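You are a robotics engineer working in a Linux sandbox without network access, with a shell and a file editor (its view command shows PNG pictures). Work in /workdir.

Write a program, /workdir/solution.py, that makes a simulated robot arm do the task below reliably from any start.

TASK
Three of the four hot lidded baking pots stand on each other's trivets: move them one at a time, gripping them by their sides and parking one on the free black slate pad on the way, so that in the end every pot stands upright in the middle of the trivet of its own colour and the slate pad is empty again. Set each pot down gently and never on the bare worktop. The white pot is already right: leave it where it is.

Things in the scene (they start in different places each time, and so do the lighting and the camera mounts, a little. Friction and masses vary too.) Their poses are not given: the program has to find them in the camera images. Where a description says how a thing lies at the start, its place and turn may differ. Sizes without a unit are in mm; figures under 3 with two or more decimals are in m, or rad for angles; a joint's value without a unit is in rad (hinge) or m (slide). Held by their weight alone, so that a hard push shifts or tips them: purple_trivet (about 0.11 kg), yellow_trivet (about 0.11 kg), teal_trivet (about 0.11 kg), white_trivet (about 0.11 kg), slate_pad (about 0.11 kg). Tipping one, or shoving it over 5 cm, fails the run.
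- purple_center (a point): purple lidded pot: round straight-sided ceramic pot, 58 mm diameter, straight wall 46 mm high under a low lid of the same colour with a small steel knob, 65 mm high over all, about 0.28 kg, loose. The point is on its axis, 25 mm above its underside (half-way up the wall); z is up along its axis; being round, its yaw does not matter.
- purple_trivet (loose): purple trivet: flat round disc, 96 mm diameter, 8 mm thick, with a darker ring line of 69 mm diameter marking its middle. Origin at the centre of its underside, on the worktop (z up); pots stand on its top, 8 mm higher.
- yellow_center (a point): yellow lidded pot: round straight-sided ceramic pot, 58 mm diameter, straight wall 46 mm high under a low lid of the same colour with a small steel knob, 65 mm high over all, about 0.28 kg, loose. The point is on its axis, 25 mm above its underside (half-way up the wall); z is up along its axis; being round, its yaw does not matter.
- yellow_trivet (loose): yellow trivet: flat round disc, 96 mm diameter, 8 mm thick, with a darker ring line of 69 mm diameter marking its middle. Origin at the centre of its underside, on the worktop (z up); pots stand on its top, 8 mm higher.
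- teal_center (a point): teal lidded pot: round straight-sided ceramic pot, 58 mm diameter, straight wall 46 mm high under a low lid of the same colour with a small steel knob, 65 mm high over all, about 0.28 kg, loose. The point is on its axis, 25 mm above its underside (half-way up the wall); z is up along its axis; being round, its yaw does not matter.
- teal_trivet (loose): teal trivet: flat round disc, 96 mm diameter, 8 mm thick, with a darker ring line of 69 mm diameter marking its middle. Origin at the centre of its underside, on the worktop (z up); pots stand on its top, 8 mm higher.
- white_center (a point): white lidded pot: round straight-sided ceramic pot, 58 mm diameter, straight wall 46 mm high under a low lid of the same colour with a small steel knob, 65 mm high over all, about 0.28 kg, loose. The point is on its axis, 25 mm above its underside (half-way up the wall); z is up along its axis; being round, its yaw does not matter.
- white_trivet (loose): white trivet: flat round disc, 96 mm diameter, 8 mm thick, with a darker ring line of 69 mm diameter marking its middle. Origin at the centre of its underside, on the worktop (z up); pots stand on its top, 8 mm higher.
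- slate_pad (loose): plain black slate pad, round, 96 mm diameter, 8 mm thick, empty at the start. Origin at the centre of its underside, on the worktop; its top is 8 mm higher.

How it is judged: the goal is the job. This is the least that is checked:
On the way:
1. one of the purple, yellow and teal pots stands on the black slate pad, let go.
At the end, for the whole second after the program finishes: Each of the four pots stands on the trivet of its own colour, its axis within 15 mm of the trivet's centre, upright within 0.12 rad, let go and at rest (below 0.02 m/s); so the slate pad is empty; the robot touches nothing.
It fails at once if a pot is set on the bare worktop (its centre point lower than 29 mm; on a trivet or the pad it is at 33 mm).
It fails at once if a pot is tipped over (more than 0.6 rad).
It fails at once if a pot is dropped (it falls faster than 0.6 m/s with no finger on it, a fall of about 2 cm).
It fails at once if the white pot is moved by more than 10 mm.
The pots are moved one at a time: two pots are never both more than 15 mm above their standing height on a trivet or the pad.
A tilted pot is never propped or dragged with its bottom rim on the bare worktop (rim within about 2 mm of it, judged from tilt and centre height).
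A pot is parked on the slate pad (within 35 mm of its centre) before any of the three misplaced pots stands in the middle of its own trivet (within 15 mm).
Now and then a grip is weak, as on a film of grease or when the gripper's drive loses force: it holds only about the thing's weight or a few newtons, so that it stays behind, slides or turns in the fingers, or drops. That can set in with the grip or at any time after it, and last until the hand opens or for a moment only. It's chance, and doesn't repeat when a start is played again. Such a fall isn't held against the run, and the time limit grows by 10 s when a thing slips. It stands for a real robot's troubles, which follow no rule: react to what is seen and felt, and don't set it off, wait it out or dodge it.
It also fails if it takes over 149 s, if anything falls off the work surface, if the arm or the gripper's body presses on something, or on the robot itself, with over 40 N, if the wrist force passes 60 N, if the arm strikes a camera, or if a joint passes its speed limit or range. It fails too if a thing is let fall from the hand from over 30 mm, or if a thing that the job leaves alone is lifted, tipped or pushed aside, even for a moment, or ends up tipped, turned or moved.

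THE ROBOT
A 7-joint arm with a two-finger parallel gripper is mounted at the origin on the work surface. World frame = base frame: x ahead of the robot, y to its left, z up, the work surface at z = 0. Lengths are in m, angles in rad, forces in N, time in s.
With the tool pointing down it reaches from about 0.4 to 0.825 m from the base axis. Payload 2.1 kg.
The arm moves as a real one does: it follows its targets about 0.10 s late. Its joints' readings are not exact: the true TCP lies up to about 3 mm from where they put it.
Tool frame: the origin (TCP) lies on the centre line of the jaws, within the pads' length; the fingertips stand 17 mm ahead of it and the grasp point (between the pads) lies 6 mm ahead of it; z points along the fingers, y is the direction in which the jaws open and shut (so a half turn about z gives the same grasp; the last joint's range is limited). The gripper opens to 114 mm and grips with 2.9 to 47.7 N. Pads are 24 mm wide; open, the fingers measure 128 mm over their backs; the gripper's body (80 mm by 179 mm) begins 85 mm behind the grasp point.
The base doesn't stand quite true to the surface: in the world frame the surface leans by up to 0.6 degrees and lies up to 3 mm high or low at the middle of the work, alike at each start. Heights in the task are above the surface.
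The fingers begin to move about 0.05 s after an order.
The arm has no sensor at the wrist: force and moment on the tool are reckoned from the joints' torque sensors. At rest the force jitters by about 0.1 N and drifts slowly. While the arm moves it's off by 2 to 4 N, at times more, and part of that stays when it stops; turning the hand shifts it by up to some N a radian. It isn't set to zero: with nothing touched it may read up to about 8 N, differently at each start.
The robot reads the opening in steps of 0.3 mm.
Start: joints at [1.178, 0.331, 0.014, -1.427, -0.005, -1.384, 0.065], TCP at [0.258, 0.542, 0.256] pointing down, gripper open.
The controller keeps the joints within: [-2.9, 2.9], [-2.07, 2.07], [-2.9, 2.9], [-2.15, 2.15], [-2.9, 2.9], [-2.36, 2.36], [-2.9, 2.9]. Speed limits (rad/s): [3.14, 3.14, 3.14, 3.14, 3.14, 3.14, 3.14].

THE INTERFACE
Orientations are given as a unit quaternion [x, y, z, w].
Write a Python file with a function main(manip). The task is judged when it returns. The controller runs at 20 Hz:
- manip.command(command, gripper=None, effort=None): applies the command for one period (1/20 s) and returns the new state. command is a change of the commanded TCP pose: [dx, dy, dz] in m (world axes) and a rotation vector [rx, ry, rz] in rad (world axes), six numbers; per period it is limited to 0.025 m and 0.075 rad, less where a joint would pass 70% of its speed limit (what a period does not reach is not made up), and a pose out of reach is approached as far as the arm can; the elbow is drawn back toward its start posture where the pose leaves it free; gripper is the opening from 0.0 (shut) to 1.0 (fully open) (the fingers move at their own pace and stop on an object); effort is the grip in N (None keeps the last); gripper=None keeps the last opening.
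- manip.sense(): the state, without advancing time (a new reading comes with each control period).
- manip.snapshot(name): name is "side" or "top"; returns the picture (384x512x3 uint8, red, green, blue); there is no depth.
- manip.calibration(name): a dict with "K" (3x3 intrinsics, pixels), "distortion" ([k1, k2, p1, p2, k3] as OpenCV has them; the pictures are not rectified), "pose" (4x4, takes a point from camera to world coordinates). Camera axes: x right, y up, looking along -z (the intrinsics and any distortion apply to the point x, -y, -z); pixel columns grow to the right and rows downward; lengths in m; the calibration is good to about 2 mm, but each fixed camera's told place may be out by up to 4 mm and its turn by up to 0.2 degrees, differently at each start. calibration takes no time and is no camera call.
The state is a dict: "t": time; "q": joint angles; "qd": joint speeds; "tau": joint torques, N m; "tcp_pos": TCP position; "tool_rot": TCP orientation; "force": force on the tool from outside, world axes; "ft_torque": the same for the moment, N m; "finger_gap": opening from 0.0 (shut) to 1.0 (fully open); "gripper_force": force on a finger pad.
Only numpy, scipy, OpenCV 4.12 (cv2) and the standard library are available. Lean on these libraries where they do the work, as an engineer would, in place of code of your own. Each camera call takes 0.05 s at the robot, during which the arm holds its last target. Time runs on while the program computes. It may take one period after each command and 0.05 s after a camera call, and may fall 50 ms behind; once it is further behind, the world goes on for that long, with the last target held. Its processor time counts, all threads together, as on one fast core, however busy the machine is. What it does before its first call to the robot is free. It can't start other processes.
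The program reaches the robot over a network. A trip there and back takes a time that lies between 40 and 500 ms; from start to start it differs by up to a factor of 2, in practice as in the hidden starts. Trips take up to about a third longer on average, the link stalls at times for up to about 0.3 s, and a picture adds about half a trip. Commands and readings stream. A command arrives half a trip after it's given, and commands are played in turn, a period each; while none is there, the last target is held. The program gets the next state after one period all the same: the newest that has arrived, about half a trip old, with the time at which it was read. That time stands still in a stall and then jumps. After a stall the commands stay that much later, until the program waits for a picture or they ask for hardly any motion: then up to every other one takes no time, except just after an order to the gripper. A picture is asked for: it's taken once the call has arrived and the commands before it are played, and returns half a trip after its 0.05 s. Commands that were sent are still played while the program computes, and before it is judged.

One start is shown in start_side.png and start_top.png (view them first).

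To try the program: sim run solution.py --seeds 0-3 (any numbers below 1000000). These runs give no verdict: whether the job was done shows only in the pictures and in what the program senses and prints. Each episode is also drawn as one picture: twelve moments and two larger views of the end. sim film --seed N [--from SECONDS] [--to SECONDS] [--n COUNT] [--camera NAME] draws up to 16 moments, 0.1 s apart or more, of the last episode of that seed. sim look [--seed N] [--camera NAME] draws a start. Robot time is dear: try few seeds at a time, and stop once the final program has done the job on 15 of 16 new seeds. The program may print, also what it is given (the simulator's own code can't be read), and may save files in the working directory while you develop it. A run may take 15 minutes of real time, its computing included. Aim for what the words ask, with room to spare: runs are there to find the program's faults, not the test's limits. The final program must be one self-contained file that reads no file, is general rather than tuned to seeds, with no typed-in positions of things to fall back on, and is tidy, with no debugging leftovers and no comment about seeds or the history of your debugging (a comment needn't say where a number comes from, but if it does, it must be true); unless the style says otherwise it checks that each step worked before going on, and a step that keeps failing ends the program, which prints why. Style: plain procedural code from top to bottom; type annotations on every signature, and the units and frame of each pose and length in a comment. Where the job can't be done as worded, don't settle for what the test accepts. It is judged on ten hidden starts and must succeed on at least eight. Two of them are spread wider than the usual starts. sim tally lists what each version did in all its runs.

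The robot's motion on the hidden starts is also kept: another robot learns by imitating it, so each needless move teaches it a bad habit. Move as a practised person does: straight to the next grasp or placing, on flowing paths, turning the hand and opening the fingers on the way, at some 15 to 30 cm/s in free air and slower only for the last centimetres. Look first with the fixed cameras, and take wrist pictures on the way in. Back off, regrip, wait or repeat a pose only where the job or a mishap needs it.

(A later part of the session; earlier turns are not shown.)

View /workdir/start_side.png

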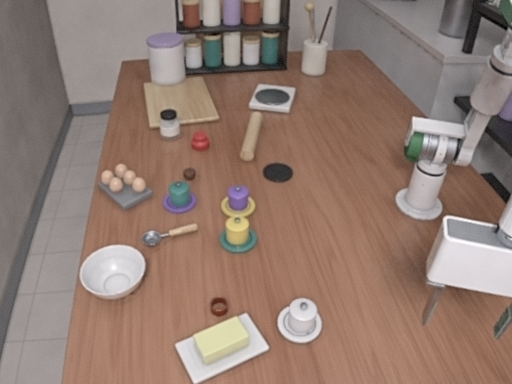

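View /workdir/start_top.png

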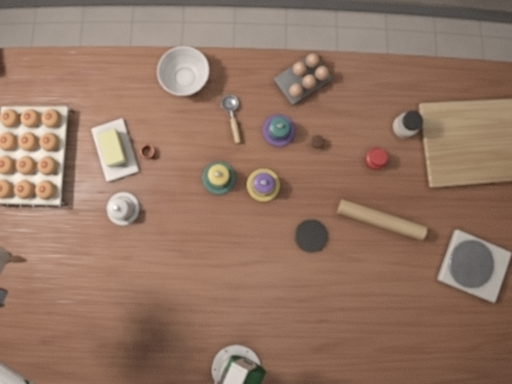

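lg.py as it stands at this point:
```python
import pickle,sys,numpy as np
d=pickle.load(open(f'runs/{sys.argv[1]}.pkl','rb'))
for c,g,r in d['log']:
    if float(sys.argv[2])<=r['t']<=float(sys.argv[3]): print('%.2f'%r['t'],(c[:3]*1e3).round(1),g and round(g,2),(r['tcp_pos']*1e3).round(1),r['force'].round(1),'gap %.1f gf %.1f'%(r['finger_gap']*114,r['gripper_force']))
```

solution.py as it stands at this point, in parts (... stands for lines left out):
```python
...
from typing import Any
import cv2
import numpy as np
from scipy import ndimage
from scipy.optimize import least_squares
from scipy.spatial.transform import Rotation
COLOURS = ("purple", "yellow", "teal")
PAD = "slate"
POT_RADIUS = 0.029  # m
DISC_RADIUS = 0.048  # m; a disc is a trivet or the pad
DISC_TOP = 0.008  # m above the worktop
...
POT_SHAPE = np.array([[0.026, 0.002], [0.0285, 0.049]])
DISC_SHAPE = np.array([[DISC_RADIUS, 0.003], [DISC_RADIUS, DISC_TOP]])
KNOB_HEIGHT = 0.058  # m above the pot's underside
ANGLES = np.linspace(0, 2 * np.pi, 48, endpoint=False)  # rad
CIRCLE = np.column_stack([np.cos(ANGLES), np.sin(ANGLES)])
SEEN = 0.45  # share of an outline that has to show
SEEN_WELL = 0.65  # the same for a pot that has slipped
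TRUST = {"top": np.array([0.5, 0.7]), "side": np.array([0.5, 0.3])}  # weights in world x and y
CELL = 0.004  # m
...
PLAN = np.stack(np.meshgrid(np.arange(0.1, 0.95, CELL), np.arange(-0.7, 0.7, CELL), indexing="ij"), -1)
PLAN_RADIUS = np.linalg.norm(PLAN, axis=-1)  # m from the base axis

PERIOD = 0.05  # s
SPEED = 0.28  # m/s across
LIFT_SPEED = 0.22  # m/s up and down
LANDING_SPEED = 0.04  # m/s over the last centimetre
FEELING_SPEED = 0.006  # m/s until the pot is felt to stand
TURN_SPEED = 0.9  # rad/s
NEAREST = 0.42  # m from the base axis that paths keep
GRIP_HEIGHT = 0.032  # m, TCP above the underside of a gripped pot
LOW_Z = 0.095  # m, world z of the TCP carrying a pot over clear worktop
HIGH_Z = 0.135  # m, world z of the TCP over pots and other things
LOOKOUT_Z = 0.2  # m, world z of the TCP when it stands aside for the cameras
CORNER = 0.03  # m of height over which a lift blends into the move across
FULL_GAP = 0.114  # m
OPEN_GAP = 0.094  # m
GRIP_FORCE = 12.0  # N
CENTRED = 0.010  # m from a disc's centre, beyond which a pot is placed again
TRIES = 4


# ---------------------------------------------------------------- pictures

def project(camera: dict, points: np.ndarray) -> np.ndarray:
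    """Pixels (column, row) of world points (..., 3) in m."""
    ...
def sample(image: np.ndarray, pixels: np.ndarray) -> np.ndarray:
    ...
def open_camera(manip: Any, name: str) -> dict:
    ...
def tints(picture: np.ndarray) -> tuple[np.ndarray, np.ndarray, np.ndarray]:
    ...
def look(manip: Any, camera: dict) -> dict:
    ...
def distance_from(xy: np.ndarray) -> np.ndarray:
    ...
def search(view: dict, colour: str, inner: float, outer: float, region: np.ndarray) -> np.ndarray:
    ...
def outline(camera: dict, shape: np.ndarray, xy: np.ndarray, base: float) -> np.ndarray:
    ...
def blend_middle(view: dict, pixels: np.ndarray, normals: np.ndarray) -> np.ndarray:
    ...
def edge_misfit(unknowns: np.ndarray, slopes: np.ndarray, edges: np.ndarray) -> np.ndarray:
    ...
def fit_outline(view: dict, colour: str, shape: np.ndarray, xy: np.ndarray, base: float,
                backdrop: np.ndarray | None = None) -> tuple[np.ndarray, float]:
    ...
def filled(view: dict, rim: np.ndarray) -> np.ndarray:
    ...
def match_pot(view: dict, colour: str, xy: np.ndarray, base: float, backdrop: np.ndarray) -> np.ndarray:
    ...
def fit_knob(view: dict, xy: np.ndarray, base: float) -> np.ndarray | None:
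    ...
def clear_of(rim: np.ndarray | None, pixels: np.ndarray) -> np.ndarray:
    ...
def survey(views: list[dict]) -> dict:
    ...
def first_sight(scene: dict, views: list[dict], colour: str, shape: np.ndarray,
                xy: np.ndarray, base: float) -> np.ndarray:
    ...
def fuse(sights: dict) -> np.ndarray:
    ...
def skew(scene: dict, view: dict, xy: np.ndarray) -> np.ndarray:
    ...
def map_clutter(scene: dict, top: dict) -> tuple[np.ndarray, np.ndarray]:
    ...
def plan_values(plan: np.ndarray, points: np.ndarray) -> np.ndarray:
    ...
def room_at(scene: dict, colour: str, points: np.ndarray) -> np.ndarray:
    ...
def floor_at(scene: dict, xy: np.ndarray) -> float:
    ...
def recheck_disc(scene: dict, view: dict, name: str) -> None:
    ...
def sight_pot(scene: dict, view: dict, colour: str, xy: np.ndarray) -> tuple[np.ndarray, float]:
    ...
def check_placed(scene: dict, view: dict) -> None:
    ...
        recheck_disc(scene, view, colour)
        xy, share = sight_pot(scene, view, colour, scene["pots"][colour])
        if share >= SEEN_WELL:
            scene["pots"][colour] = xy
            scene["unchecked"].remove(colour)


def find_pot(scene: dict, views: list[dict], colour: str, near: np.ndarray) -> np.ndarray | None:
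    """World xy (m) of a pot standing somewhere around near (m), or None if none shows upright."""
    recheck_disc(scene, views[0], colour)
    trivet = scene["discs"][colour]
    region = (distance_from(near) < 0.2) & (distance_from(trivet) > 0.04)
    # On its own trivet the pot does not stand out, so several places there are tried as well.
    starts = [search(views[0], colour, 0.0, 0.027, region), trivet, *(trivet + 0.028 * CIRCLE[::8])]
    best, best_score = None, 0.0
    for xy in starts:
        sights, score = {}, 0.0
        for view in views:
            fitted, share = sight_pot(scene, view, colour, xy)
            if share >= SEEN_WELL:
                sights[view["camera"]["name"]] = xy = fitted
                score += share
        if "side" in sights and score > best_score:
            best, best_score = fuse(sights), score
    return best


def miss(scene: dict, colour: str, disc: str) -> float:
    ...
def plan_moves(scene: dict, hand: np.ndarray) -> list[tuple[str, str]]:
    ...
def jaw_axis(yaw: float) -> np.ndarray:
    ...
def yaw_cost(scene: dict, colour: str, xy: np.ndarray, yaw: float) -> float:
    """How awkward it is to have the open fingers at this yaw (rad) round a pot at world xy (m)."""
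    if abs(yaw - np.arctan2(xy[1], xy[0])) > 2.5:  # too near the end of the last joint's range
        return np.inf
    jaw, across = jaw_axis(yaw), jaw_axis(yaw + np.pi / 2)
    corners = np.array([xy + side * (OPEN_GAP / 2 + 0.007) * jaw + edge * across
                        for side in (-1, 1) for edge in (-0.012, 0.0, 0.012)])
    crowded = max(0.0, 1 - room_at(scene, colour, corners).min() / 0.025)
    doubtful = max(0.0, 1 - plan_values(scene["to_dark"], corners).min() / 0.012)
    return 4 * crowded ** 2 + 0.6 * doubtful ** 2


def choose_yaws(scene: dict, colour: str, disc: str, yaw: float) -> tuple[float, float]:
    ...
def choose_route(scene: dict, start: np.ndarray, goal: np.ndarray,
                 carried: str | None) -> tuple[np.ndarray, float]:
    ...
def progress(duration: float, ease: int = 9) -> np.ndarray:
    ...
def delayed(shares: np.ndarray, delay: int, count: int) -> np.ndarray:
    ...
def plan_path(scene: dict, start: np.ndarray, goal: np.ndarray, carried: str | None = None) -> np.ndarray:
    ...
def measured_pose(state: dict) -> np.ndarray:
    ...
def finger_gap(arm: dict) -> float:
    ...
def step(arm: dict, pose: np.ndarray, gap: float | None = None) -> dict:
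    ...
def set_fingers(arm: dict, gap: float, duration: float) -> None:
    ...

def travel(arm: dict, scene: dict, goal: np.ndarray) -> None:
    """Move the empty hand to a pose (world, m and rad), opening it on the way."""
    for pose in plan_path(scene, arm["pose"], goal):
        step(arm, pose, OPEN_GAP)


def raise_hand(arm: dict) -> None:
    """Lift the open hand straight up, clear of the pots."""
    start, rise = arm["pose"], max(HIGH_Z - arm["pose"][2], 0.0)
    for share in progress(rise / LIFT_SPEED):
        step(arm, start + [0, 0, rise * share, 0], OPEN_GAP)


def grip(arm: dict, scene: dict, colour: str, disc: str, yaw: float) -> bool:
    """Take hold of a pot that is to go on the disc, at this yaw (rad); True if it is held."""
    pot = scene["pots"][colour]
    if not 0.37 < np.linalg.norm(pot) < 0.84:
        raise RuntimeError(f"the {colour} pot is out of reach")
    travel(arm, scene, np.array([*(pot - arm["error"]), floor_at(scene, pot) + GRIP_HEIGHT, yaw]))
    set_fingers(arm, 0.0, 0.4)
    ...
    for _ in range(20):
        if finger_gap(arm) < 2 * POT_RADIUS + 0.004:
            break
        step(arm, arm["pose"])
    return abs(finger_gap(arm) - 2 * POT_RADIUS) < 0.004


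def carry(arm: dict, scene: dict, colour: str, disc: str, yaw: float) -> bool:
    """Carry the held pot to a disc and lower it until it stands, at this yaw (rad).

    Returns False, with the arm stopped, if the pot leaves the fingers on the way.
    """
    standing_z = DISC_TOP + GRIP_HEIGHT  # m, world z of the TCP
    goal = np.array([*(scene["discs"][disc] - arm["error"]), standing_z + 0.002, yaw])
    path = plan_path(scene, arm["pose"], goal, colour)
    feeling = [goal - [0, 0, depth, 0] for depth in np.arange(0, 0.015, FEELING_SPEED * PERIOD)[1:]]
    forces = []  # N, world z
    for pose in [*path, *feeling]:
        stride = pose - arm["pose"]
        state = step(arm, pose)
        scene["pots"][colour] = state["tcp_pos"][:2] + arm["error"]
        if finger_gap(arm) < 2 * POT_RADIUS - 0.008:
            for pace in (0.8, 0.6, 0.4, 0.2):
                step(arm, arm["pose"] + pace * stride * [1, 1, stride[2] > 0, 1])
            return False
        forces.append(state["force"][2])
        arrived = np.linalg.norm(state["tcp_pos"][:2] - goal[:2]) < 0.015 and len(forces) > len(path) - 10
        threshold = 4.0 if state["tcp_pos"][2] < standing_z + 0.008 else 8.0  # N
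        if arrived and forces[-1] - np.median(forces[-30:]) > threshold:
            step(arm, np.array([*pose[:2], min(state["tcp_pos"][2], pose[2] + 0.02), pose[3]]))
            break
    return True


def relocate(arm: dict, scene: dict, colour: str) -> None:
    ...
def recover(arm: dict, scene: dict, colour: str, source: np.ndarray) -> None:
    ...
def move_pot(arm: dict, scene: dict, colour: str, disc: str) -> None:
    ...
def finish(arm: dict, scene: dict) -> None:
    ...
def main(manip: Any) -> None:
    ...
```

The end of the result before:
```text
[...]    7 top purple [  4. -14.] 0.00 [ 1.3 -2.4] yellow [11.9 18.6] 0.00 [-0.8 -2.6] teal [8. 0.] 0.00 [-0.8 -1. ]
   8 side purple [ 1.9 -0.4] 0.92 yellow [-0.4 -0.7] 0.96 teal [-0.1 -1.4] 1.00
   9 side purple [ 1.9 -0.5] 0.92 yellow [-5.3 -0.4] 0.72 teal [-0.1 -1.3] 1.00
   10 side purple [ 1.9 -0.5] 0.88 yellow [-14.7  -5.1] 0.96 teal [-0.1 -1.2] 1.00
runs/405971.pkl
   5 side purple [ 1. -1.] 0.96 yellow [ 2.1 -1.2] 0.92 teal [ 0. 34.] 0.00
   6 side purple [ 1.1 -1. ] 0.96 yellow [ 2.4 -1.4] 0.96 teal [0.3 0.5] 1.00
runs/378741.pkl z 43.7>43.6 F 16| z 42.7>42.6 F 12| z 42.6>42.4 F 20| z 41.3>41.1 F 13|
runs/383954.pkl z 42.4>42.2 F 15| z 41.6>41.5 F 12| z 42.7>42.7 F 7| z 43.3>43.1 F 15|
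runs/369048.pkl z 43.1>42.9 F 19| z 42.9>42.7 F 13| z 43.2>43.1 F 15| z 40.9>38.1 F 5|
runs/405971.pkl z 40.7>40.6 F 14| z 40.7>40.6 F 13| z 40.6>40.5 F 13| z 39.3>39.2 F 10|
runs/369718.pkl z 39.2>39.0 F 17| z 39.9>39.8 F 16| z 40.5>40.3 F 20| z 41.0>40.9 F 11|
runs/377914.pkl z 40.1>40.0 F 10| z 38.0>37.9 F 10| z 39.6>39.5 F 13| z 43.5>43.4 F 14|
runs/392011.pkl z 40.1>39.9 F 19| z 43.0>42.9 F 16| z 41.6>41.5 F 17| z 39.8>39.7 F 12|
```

```bash
cd /workdir; python3 - <<'E'
s=open('solution.py').read()
def rep(a,b,new):
    global s
    i=s.index(a);j=s.index(b,i);s=s[:i]+new+s[j:]
rep("def find_pot","def miss(",'''def find_pot(scene: dict, top: dict, side: dict, colour: str, near: np.ndarray) -> np.ndarray | None:
    """World xy (m) of an upright pot somewhere around near (m), or None.

    Two of three signs have to agree: its outline from above, its outline from the side, its knob.
    """
    trivet = scene["discs"][colour]
    region = (distance_from(near) < 0.25) & (distance_from(trivet) > 0.04)
    best, best_score = None, 0.0
    for xy in (search(top, colour, 0.0, 0.027, region), trivet):
        signs = []  # (world xy in m, weight)
        for view, weight in ((top, 2.0), (side, 0.5)):
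            fitted, share = sight_pot(scene, view, colour, xy)
            if share >= SEEN_WELL and (not signs or np.linalg.norm(fitted - xy) < 0.015):
                signs.append((fitted, weight * share))
                xy = signs[0][0]
        offset = skew(scene, top, xy)
        knob = fit_knob(top, xy + offset, floor_at(scene, xy))
        if knob is not None:
            signs.append((knob - offset, 1.0))
        if len(signs) >= 2:
            places, weights = zip(*signs)
            if sum(weights) > best_score:
                best, best_score = np.average(places, axis=0, weights=weights), sum(weights)
    return best


''')
rep("def raise_hand","def grip(",'''def raise_hand(arm: dict) -> None:
    """Lift the open hand straight up, unless it is clear of the pots already."""
    start, rise = arm["pose"], HIGH_Z - arm["pose"][2]
    if rise > 0.005:
        for share in progress(rise / LIFT_SPEED):
            step(arm, start + [0, 0, rise * share, 0], OPEN_GAP)


''')
rep("def carry(","def main(",'''def carry(arm: dict, scene: dict, colour: str, disc: str, yaw: float) -> str:
    """Carry the held pot to a disc and lower it, at this yaw (rad), until the disc pushes back.

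    Returns "stands", or "unsure" if the disc was not felt at its height, or "lost" (with the
    arm stopped) if the pot left the fingers.
    """
    standing_z = DISC_TOP + GRIP_HEIGHT  # m, world z of the TCP
    goal = np.array([*(scene["discs"][disc] - arm["error"]), standing_z + 0.0025, yaw])
    path = plan_path(scene, arm["pose"], goal, colour)
    feeling = [goal - [0, 0, depth, 0] for depth in np.arange(0, 0.014, FEELING_SPEED * PERIOD)[1:]]
    forces = []  # N, world z
    for pose in [*path, *feeling]:
        stride = pose - arm["pose"]
        state = step(arm, pose)
        x, y, z = state["tcp_pos"]
        scene["pots"][colour] = [x, y] + arm["error"]
        if finger_gap(arm) < 2 * POT_RADIUS - 0.008:
            for pace in (0.8, 0.6, 0.4, 0.2):  # brake, going no lower
                step(arm, arm["pose"] + pace * stride * [1, 1, stride[2] > 0, 1])
            return "lost"
        forces.append(state["force"][2])
        over_disc = np.hypot(x - goal[0], y - goal[1]) < 0.015 and len(forces) > len(path) - 10
        at_height = abs(z - standing_z) < 0.008
        if over_disc and forces[-1] - np.median(forces[-30:]) > TOUCH_FORCE * (1 if at_height else 2):
            step(arm, np.array([*pose[:2], min(z, pose[2] + 0.02), pose[3]]))  # take the pressure off
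            return "stands" if at_height else "unsure"
    return "unsure"


def relocate(arm: dict, scene: dict, colour: str) -> None:
    """Stand aside so that both cameras see where a pot was last known, and find it there."""
    near = scene["pots"][colour]
    bearing = np.arctan2(near[1], near[0]) - 0.5  # rad, away from the side camera
    yaw = np.clip(arm["pose"][3], bearing - WRIST_TURN, bearing + WRIST_TURN)
    aside = np.array([0.5 * np.cos(bearing), 0.5 * np.sin(bearing), LOOKOUT_Z, yaw])
    for lookout in (aside, arm["home"]):
        travel(arm, scene, lookout)
        top, side = (look(arm["manip"], scene["cameras"][name]) for name in ("top", "side"))
        for disc in scene["discs"]:
            recheck_disc(scene, top, disc)
        xy = find_pot(scene, top, side, colour, near)
        if xy is not None:
            scene["pots"][colour] = xy
            return
    raise RuntimeError(f"the {colour} pot is not to be seen standing upright")


def recover(arm: dict, scene: dict, colour: str, likely: list[np.ndarray]) -> None:
    """Find a pot after a mishap: at one of the likely places (world xy, m), or else by a search."""
    raise_hand(arm)
    view = look(arm["manip"], scene["cameras"]["side"])
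    for place in likely:
        xy, share = sight_pot(scene, view, colour, place)
        if share >= SEEN_WELL and np.linalg.norm(xy - place) < 0.008:
            scene["pots"][colour] = xy
            return
    relocate(arm, scene, colour)


def move_pot(arm: dict, scene: dict, colour: str, disc: str) -> None:
    """Stand a pot in the middle of a disc and let go, fetching it again if it slips."""
    for _ in range(TRIES):
        grip_yaw, place_yaw = choose_yaws(scene, colour, disc, arm["pose"][3])
        held = grip(arm, scene, colour, disc, grip_yaw)
        source = scene["pots"][colour]
        outcome = carry(arm, scene, colour, disc, place_yaw) if held else "missed"
        set_fingers(arm, OPEN_GAP, 0.15)
        if outcome == "stands":
            if disc == colour:
                scene["unchecked"].add(colour)
            return
        print(f"Mishap with the {colour} pot ({outcome}); looking for it.")
        recover(arm, scene, colour, [source, scene["discs"][disc]])
        if miss(scene, colour, disc) < (PARKED if disc == PAD else CENTRED):
            return
    raise RuntimeError(f"the {colour} pot could not be moved in {TRIES} tries")


def finish(arm: dict, scene: dict) -> None:
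    """Lift the hand clear and take a last look; centre any pot that both cameras show to be off."""
    for _ in range(TRIES):
        raise_hand(arm)
        if scene["unchecked"]:
            check_placed(scene, look(arm["manip"], scene["cameras"]["side"]))
        worst, colour = max((miss(scene, colour, colour), colour) for colour in COLOURS)
        if worst < CENTRED:
            print(f"Done: the three pots stand within {1000 * worst:.0f} mm of their trivets' centres.")
            for hidden in sorted(scene["unchecked"]):
                print(f"The {hidden} pot was felt to stand there, but no picture showed it clearly.")
            return
        relocate(arm, scene, colour)
        if miss(scene, colour, colour) >= CENTRED:
            move_pot(arm, scene, colour, colour)
    raise RuntimeError("the pots keep ending up off centre")


''')
s=s.replace("TRIES = 4","PARKED = 0.018  # m, the same on the pad\nTRIES = 4").replace("m from a disc's centre, beyond","m from a trivet's centre, beyond")
s=s.replace("GRIP_FORCE = 12.0  # N\n","GRIP_FORCE = 12.0  # N\nTOUCH_FORCE = 4.0  # N, rise in the upward force that tells that a pot stands\n")
s=s.replace("NEAREST = ","WRIST_TURN = 2.4  # rad by which the yaw may differ from the arm's bearing\nNEAREST = ",1)
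s=s.replace("> 2.5:  # too near the end of the last joint's range","> WRIST_TURN:").replace("FEELING_SPEED = 0.006","FEELING_SPEED = 0.005")
open('solution.py','w').write(s)
E
cat > mk.sh <<'E'
# usage: mk.sh "{carry_no:(start,len)}"
cat solution.py devtail.py > dev.py
cat >> dev.py <<F
_PLANI=$1
_C=[0,0,False]
def _inject(c,g,e):
    if g==0.0:
        if not _C[2]: _C[0]+=1
        _C[1]=0;_C[2]=True
    elif g is None and _C[0]:
        _C[1]+=1
        if _C[0] in _PLANI:
            a,n=_PLANI[_C[0]]
            if a<=_C[1]<a+n: return c,0.525,e
            if _C[1]==a+n: return c,0.0,e
    else: _C[2]=False
    return c,g,e
F
E
sh mk.sh "{1:(1,11),3:(22,5)}"; sim run dev.py --seeds 3-4 | grep -v sight
```

```text
seed 3: ran (42.83 s, 0.18 s of it while the program computed)
  peaks (forces smoothed over 0.04 s; joint_speed as a share of its limit): {'wrist_N': 15.71, 'joint_speed': 0.24}
  printed:
    grip teal True t4.0 [488.8 296.8] yaw1.13 err [ 1.4 -0.7] trk [-0.3 -0.6 -0.4]
    carry slate lost t5.1 [484.2 208.1  96. ] yaw1.13
    Mishap with the teal pot (lost); looking for it.
    grip teal True t8.8 [487.1 294.6] yaw1.13 err [ 1.7 -0.8] trk [ 0.4 -0.   0.2]
    carry slate stands t11.9 [554.9  -0.8  40.6] yaw1.13
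    grip purple True t15.4 [ 469.8 -222.1] yaw1.13 err [ 1.2 -0.6] trk [ 1.4 -1.1 -0.3]
    carry purple lost t17.3 [465.2  77.5  96.6] yaw1.13
    Mishap with the purple pot (lost); looking for it.
    RELOCATED purple [481.6 -44.9]
    grip purple True t23.4 [480.3 -44.3] yaw1.13 err [ 0.6 -0.3] trk [ 0.8 -1.3  0.2]
    carry purple stands t26.9 [484.1 293.8  39.4] yaw1.13
    grip yellow True t30.2 [591.3 124.4] yaw1.13 err [ 0.7 -0.3] trk [ 0.4 -0.4  0.1]
    carry yellow stands t33.9 [ 471.1 -225.6   41.5] yaw1.13
    grip teal True t37.4 [555.9  -1.3] yaw1.13 err [ 0.2 -0.1] trk [-0.4 -0.7  0.2]
    carry teal stands t40.0 [592.1 120.5  39.8] yaw1.13
    Done: the three pots stand within 2 mm of their trivets' centres.
    The yellow pot was felt to stand there, but no picture showed it clearly.
    id 392011 t 41.3917
    miss [[0.8, 1.0], [0.4, -0.6], [0.3, -2.1]] shift [[0.0, 0.0], [0.0, 0.0], [0.0, 0.0], [0.0, 0.0]]
seed 4: ran (44.38 s, 0.18 s of it while the program computed)
  peaks (forces smoothed over 0.04 s; joint_speed as a share of its limit): {'wrist_N': 14.22, 'joint_speed': 0.25}
  printed:
    grip yellow True t3.9 [404.  264.4] yaw1.13 err [ 0.4 -0.2] trk [ 0.  -0.3  0.1]
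    carry slate lost t5.2 [494.7 229.2  95.6] yaw1.13
    Mishap with the yellow pot (lost); looking for it.
    grip yellow True t9.1 [403.6 263.8] yaw1.13 err [ 0.3 -0.1] trk [0.  0.1 0.1]
    carry slate stands t12.5 [678.1 196.7  39. ] yaw1.13
    grip teal True t16.2 [438.5  22.4] yaw1.13 err [ 0.2 -0.1] trk [ 1.1 -0.6  0.1]
    carry teal lost t18.1 [401.4 266.2  69.6] yaw1.13
    Mishap with the teal pot (lost); looking for it.
    RELOCATED teal [402.7 172.2]
    grip teal True t24.2 [402.5 172.3] yaw1.13 err [ 0.2 -0.1] trk [ 0.3 -0.5  0.1]
    carry teal stands t26.9 [393.3 300.2  39.9] yaw1.13
    grip purple True t31.1 [710.7 -65.3] yaw1.13 err [-0.9  0.4] trk [ 0.7 -0.8 -0.7]
    carry purple stands t34.2 [438.2  23.7  40.2] yaw1.13
    grip yellow True t37.8 [679.2 196.2] yaw1.13 err [-1.7  0.8] trk [-0.6 -0.8  0.3]
    carry yellow stands t41.5 [710.6 -70.2  40.8] yaw1.13
    Done: the three pots stand within 2 mm of their trivets' centres.
    id 369718 t 42.975
    miss [[0.1, -0.5], [0.4, 0.4], [1.7, -0.4]] shift [[0.0, 0.0], [0.0, 0.0], [-6.3, 37.0], [0.0, 0.0]]
seed 3 drawn, picture: /workdir/pics/film_24_3.png
seed 4 drawn, picture: /workdir/pics/film_24_4.png
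2 run
```

View /workdir/pics/film_24_4.png

```bash
cd /workdir; python3 lg.py 369718 17.2 18.9; sh mk.sh "{}"; sim run dev.py --seeds 20-25 | grep -vE 'sight|drawn'
```

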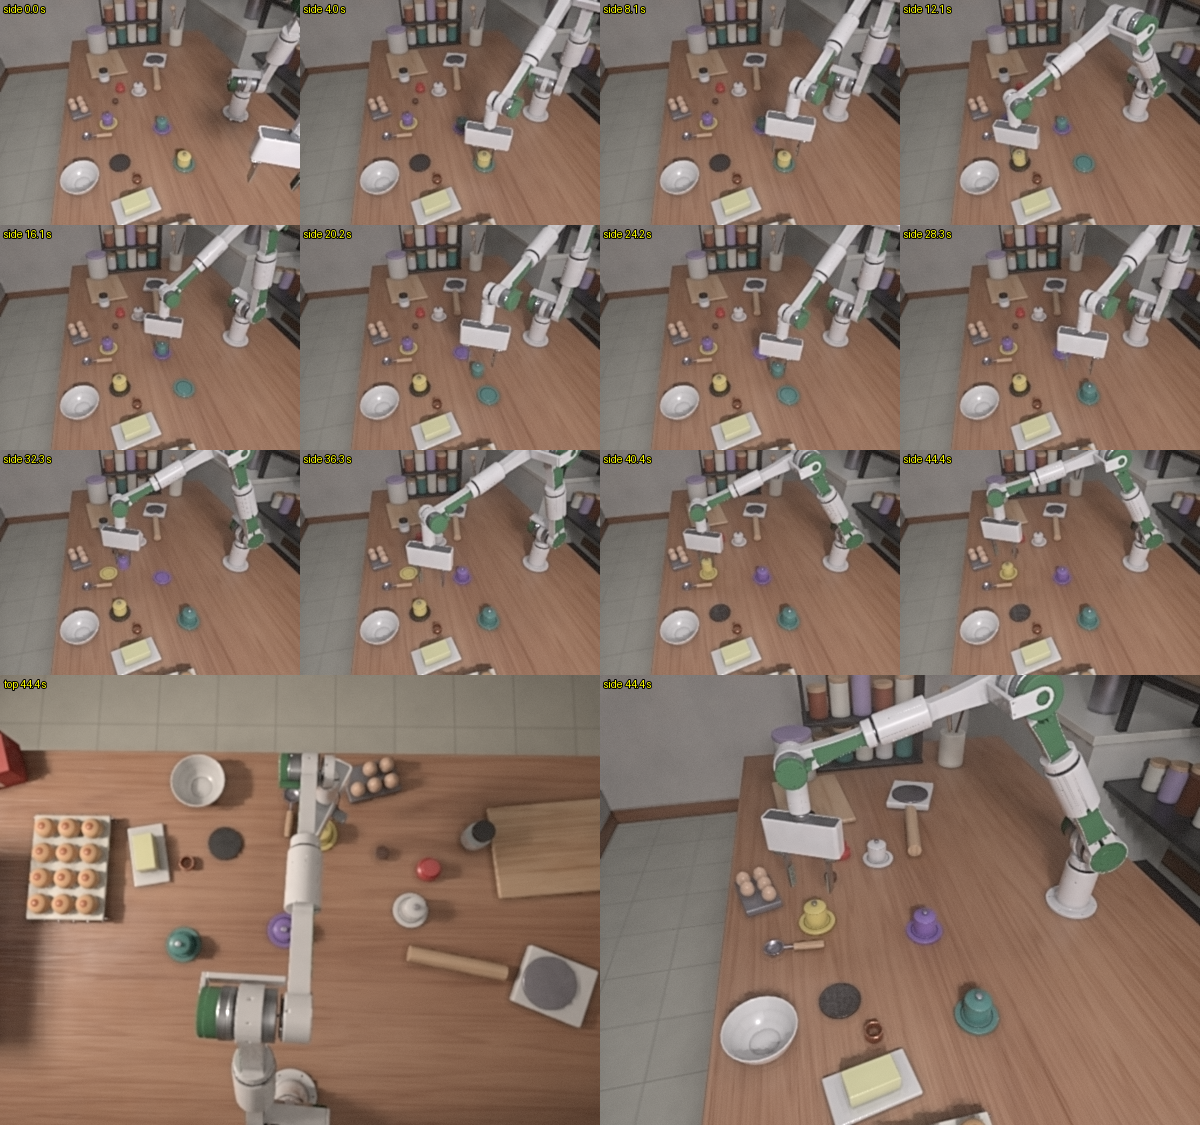

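```text
17.23 [-2.2 13.4  0. ] None [430.5  72.7  94.7] [-1.1 -2.8 -4.5] gap 58.0 gf 12.0
17.26 [-2.2 13.4  0. ] 0.53 [430.5  82.3  94.9] [-3.2 -0.6 -4.1] gap 58.0 gf 12.0
17.33 [-2.2 13.4  0. ] 0.53 [427.5 102.5  94.9] [-1.2 -0.1 -4.9] gap 58.0 gf 12.0
17.38 [-2.2 13.4  0. ] 0.53 [423.9 115.6  94.8] [-0.2 -1.8 -2.6] gap 58.0 gf 12.0
17.43 [-2.1 13.2  0. ] 0.53 [420.6 128.7  94.6] [-2.3 -0.9 -4.4] gap 58.0 gf 12.0
17.48 [-2.  12.2 -0.2] 0.53 [417.3 141.7  94.6] [-1.2 -0.7 -4.8] gap 58.0 gf 12.0
17.53 [-1.7 10.5 -0.9] 0.0 [414.4 154.8  94.7] [-4.3  0.3 -3.2] gap 58.0 gf 12.0
17.58 [-1.3  8.  -2.3] None [412.7 168.4  95.2] [-2.6  0.1 -0.9] gap 59.2 gf 0.0
17.63 [-0.9  5.4 -4.3] None [411.9 182.4  95.7] [-3.1 -3.1 -0.2] gap 59.4 gf 0.0
17.68 [-0.5  2.9 -6.2] None [411.2 196.6  96. ] [-1.4 -2.5 -1.8] gap 59.7 gf 0.0
17.72 [-0.2  1.2 -7.4] None [409.9 205.7  96.1] [-2.3 -1.7 -0.3] gap 59.7 gf 0.0
17.77 [-0.   0.3 -7.4] None [407.5 219.   96.1] [-1.3 -1.8 -0.7] gap 59.7 gf 0.0
17.79 [ 0.   0.  -6.7] None [406.3 225.6  96. ] [-2.2  0.4  0.1] gap 59.7 gf 0.0
17.84 [ 0.   0.  -5.8] None [404.5 237.5  95.6] [-4.  -1.4  1.3] gap 56.9 gf 0.0
17.92 [ 0.   0.  -4.3] None [402.  251.5  93. ] [-2.1 -1.  -1.1] gap 48.2 gf 0.0
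17.93 [0. 0. 0.] None [401.8 252.7  92.5] [-2.9 -0.7 -1. ] gap 47.4 gf 0.0
17.98 [0. 0. 0.] None [400.9 258.6  88.5] [-2.7 -1.1  0.8] gap 40.8 gf 0.0
18.07 [0. 0. 0.] None [401.7 264.9  76.7] [-2.9 -0.5  0.9] gap 27.3 gf 0.0
18.12 [0. 0. 0.] None [401.4 266.2  69.6] [-0.4 -0.1  1.3] gap 20.7 gf 0.0
18.15 [0. 0. 0.] 0.82 [401.3 266.3  66.1] [-3.  -0.5  0. ] gap 17.2 gf 0.0
18.18 [0. 0. 0.] 0.82 [401.2 266.2  62.8] [-2.9 -1.7  0.4] gap 13.8 gf 0.0
18.23 [0. 0. 0.] 0.82 [401.  265.8  56.7] [-2.2  0.5 -0.3] gap 6.9 gf 0.0
18.33 [0.  0.  0.2] 0.82 [400.  263.7  50.8] [-0.3 -0.8 -1.2] gap 0.6 gf 0.0
18.38 [0.  0.  0.9] 0.82 [399.9 263.2  50.4] [-0.3 -0.9 -0.3] gap 0.6 gf 0.0
18.43 [0.  0.  2.3] 0.82 [400.  263.1  50.3] [-0.6 -0.7 -0.1] gap 0.6 gf 0.0
18.47 [0.  0.  4.3] 0.82 [400.1 263.1  50.2] [-1.  -0.4 -0.2] gap 1.4 gf 0.0
18.52 [0.  0.  6.4] 0.82 [400.  263.1  50.1] [-1.3 -0.9 -0.2] gap 6.0 gf 0.0
18.56 [0.  0.  8.3] 0.82 [399.9 263.1  49.9] [-1.5 -1.   0.1] gap 10.9 gf 0.0
18.61 [0.  0.  9.7] 0.82 [399.8 263.   49.8] [-1.6 -1.2 -0.4] gap 17.2 gf 0.0
18.68 [ 0.   0.  10.5] 0.82 [399.6 262.9  49.8] [-2.  -1.1 -0.3] gap 27.3 gf 0.0
18.73 [ 0.   0.  10.5] 0.82 [399.4 262.9  49.9] [-1.8 -0.4 -0.6] gap 34.2 gf 0.0
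18.77 [0.  0.  9.7] 0.82 [398.2 262.   50.8] [-1.6  0.1 -0.6] gap 39.6 gf 0.0
18.78 [0.  0.  8.3] 0.82 [397.9 261.8  51.2] [-2.1  0.6 -2. ] gap 40.8 gf 0.0
18.83 [0.  0.  6.4] 0.82 [396.6 260.7  55.4] [-2.6  0.7 -1.2] gap 47.7 gf 0.0
seed 20: ran (30.5 s, 0.16 s of it while the program computed)
  peaks (forces smoothed over 0.04 s; joint_speed as a share of its limit): {'wrist_N': 9.3, 'joint_speed': 0.28}
  printed:
    grip yellow True t4.3 [481.5 112.7] yaw1.13 err [ 0.7 -0.3] trk [-0.5 -0.9  0.1]
    carry slate stands t7.3 [672.4  56.1  39.5] yaw1.13
    grip teal True t11.3 [ 451.7 -253.9] yaw1.13 err [ 2.5 -1.2] trk [ 0.6 -0.9  0.3]
    carry teal stands t15.1 [480.1 111.4  39.2] yaw1.13
    grip purple True t18.5 [ 550.8 -156. ] yaw1.13 err [ 2.7 -1.3] trk [ 0.9 -1.   0.1]
    carry purple stands t21.0 [ 452.7 -252.1   40.8] yaw1.13
    grip yellow True t24.9 [670.3  57.1] yaw1.13 err [ 2.5 -1.2] trk [ 1.7 -0.8  0.5]
    carry yellow stands t27.7 [ 550.8 -161.    41.5] yaw1.13
    Done: the three pots stand within 2 mm of their trivets' centres.
    id 400354 t 29.125
    miss [[0.5, -0.0], [0.5, 0.1], [1.2, 1.2]] shift [[0.0, 0.0], [0.0, 0.0], [0.0, 0.0], [0.0, 0.0]]
seed 21: ran (32.71 s, 0.17 s of it while the program computed)
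  peaks (forces smoothed over 0.04 s; joint_speed as a share of its limit): {'wrist_N': 13.76, 'joint_speed': 0.19}
  printed:
    grip teal True t4.4 [598.5 309.4] yaw1.13 err [ 0.7 -0.3] trk [ 0.3 -0.6 -0.7]
    carry slate stands t7.2 [570.4 164.9  39.2] yaw1.13
    grip purple True t10.8 [702.1 -70.7] yaw1.13 err [-1.5  0.7] trk [ 0.2 -0.6 -0.4]
    carry purple stands t14.1 [601.3 301.1  44.7] yaw1.13
    grip yellow True t18.8 [ 437.2 -282. ] yaw1.13 err [-2.   0.9] trk [ 0.8 -0.9 -0.7]
    carry yellow stands t22.8 [707.5 -75.6  37.5] yaw1.13
    grip teal True t26.3 [573.1 163.6] yaw1.13 err [-1.   0.5] trk [-0.4 -0.3 -0.2]
    carry teal stands t29.9 [ 436.2 -285.5   41.5] yaw1.13
    Done: the three pots stand within 3 mm of their trivets' centres.
    id 399839 t 31.2917
    miss [[3.1, 1.0], [-0.3, -0.3], [-1.6, 1.1]] shift [[0.0, 0.0], [0.0, 0.0], [0.0, 0.0], [0.0, 0.0]]
seed 22: ran (32.42 s, 0.13 s of it while the program computed)
  peaks (forces smoothed over 0.04 s; joint_speed as a share of its limit): {'wrist_N': 15.51, 'joint_speed': 0.18}
  printed:
    grip yellow True t4.5 [594.6 160.9] yaw1.13 err [-0.8  0.4] trk [ 0.7 -0.8 -0.7]
    carry slate stands t7.5 [499.7  24.1  40. ] yaw1.13
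    grip teal True t11.5 [ 518.5 -332.3] yaw1.13 err [-0.6  0.3] trk [ 0.7 -0.8 -1. ]
    carry teal stands t15.9 [598.6 159.5  39.5] yaw1.13
    grip purple True t19.9 [ 634.4 -213.9] yaw1.13 err [-0.7  0.4] trk [ 0.9 -0.9 -0.1]
    carry purple stands t22.5 [ 517.3 -333.1   40.7] yaw1.13
    grip yellow True t26.3 [499.7  24.1] yaw1.13 err [-1.9  0.9] trk [-0.1 -0.9 -0.3]
    carry yellow stands t29.5 [ 632.6 -212.8   39.8] yaw1.13
    Done: the three pots stand within 2 mm of their trivets' centres.
    id 373716 t 30.9833
    miss [[-0.6, 1.5], [1.0, 0.6], [0.2, 0.9]] shift [[0.0, 0.0], [0.0, 0.0], [0.0, 0.0], [0.0, 0.0]]
seed 23: ran (31.85 s, 0.18 s of it while the program computed)
  peaks (forces smoothed over 0.04 s; joint_speed as a share of its limit): {'wrist_N': 16.25, 'joint_speed': 0.23}
  printed:
    grip teal True t3.6 [397.6 255.2] yaw1.13 err [ 1.7 -0.8] trk [ 0.2 -0.7  0.4]
    carry slate stands t7.3 [ 384.3 -264.8   41.7] yaw1.13
    grip purple True t11.0 [532.   14.4] yaw1.13 err [ 1.4 -0.7] trk [ 1.1 -1.   0.2]
    carry purple stands t14.1 [396.5 255.3  40.2] yaw1.13
    grip yellow True t17.7 [692.6 171.1] yaw1.13 err [ 1.  -0.5] trk [ 0.9 -0.9  0.1]
    carry yellow stands t20.5 [531.1  14.7  41.2] yaw1.13
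    grip teal True t24.1 [ 385.  -265.1] yaw1.13 err [-0.6  0.3] trk [ 0.3 -0.6  0.5]
    carry teal stands t29.1 [696.3 171.   38. ] yaw1.13
    Done: the three pots stand within 3 mm of their trivets' centres.
    id 391115 t 30.4667
    miss [[0.1, -0.1], [0.4, 0.4], [1.1, -2.6]] shift [[0.0, 0.0], [0.0, 0.0], [0.0, 0.0], [0.0, 0.0]]
seed 24: ran (34.87 s, 0.15 s of it while the program computed)
  peaks (forces smoothed over 0.04 s; joint_speed as a share of its limit): {'wrist_N': 16.66, 'joint_speed': 0.28}
  printed:
    grip teal True t5.8 [ 661.8 -214.1] yaw1.13 err [-1.7  0.8] trk [ 0.4 -0.9 -1.5]
    carry slate stands t10.5 [435.7 270.2  38.1] yaw1.13
    grip purple True t14.1 [434.8 -44.9] yaw1.13 err [-2.4  1.1] trk [ 1.  -0.7  0.2]
    carry purple stands t17.0 [ 660.  -216.1   39.8] yaw1.13
    grip yellow True t20.6 [ 349.  -296.8] yaw1.13 err [-2.7  1.3] trk [ 1.  -0.9  0.1]
    carry yellow stands t24.0 [437.4 -45.7  39. ] yaw1.13
    grip teal True t27.7 [436.6 269.8] yaw1.13 err [-2.3  1.1] trk [-0.6 -1.1 -0.4]
    carry teal stands t32.0 [ 349.9 -295.3   41.5] yaw1.13
    Done: the three pots stand within 3 mm of their trivets' centres.
    id 390925 t 33.4667
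    miss [[-0.7, 1.0], [-0.6, -1.8], [0.9, 2.6]] shift [[0.0, 0.0], [0.0, 0.0], [0.0, 0.0], [0.0, 0.0]]
seed 25: ran (30.49 s, 0.11 s of it while the program computed)
  peaks (forces smoothed over 0.04 s; joint_speed as a share of its limit): {'wrist_N': 12.16, 'joint_speed': 0.24}
  printed:
    grip yellow True t4.2 [502. 201.] yaw1.13 err [-0.4  0.2] trk [ 0.7 -0.7 -0.5]
    carry slate stands t7.0 [503.  -22.5  40.1] yaw1.13
    grip teal True t10.5 [ 695.4 -160.1] yaw1.13 err [-1.1  0.5] trk [ 0.8 -0.9 -0.4]
    carry teal stands t14.6 [499.1 199.7  39.5] yaw1.13
    grip purple True t18.5 [ 529.3 -201.8] yaw1.13 err [-1.5  0.7] trk [ 1.1 -1.  -0.5]
    carry purple stands t21.6 [ 693.3 -160.3   38.8] yaw1.13
    grip yellow True t25.0 [504.1 -23. ] yaw1.13 err [-2.4  1.1] trk [ 0.1 -0.6  0.1]
    carry yellow stands t27.6 [ 530.8 -203.8   40.5] yaw1.13
    Done: the three pots stand within 2 mm of their trivets' centres.
    id 376202 t 29.075
    miss [[-2.3, 0.9], [-0.3, 1.4], [-1.2, -0.6]] shift [[0.0, 0.0], [0.0, 0.0], [0.0, 0.0], [0.0, 0.0]]
6 run
```

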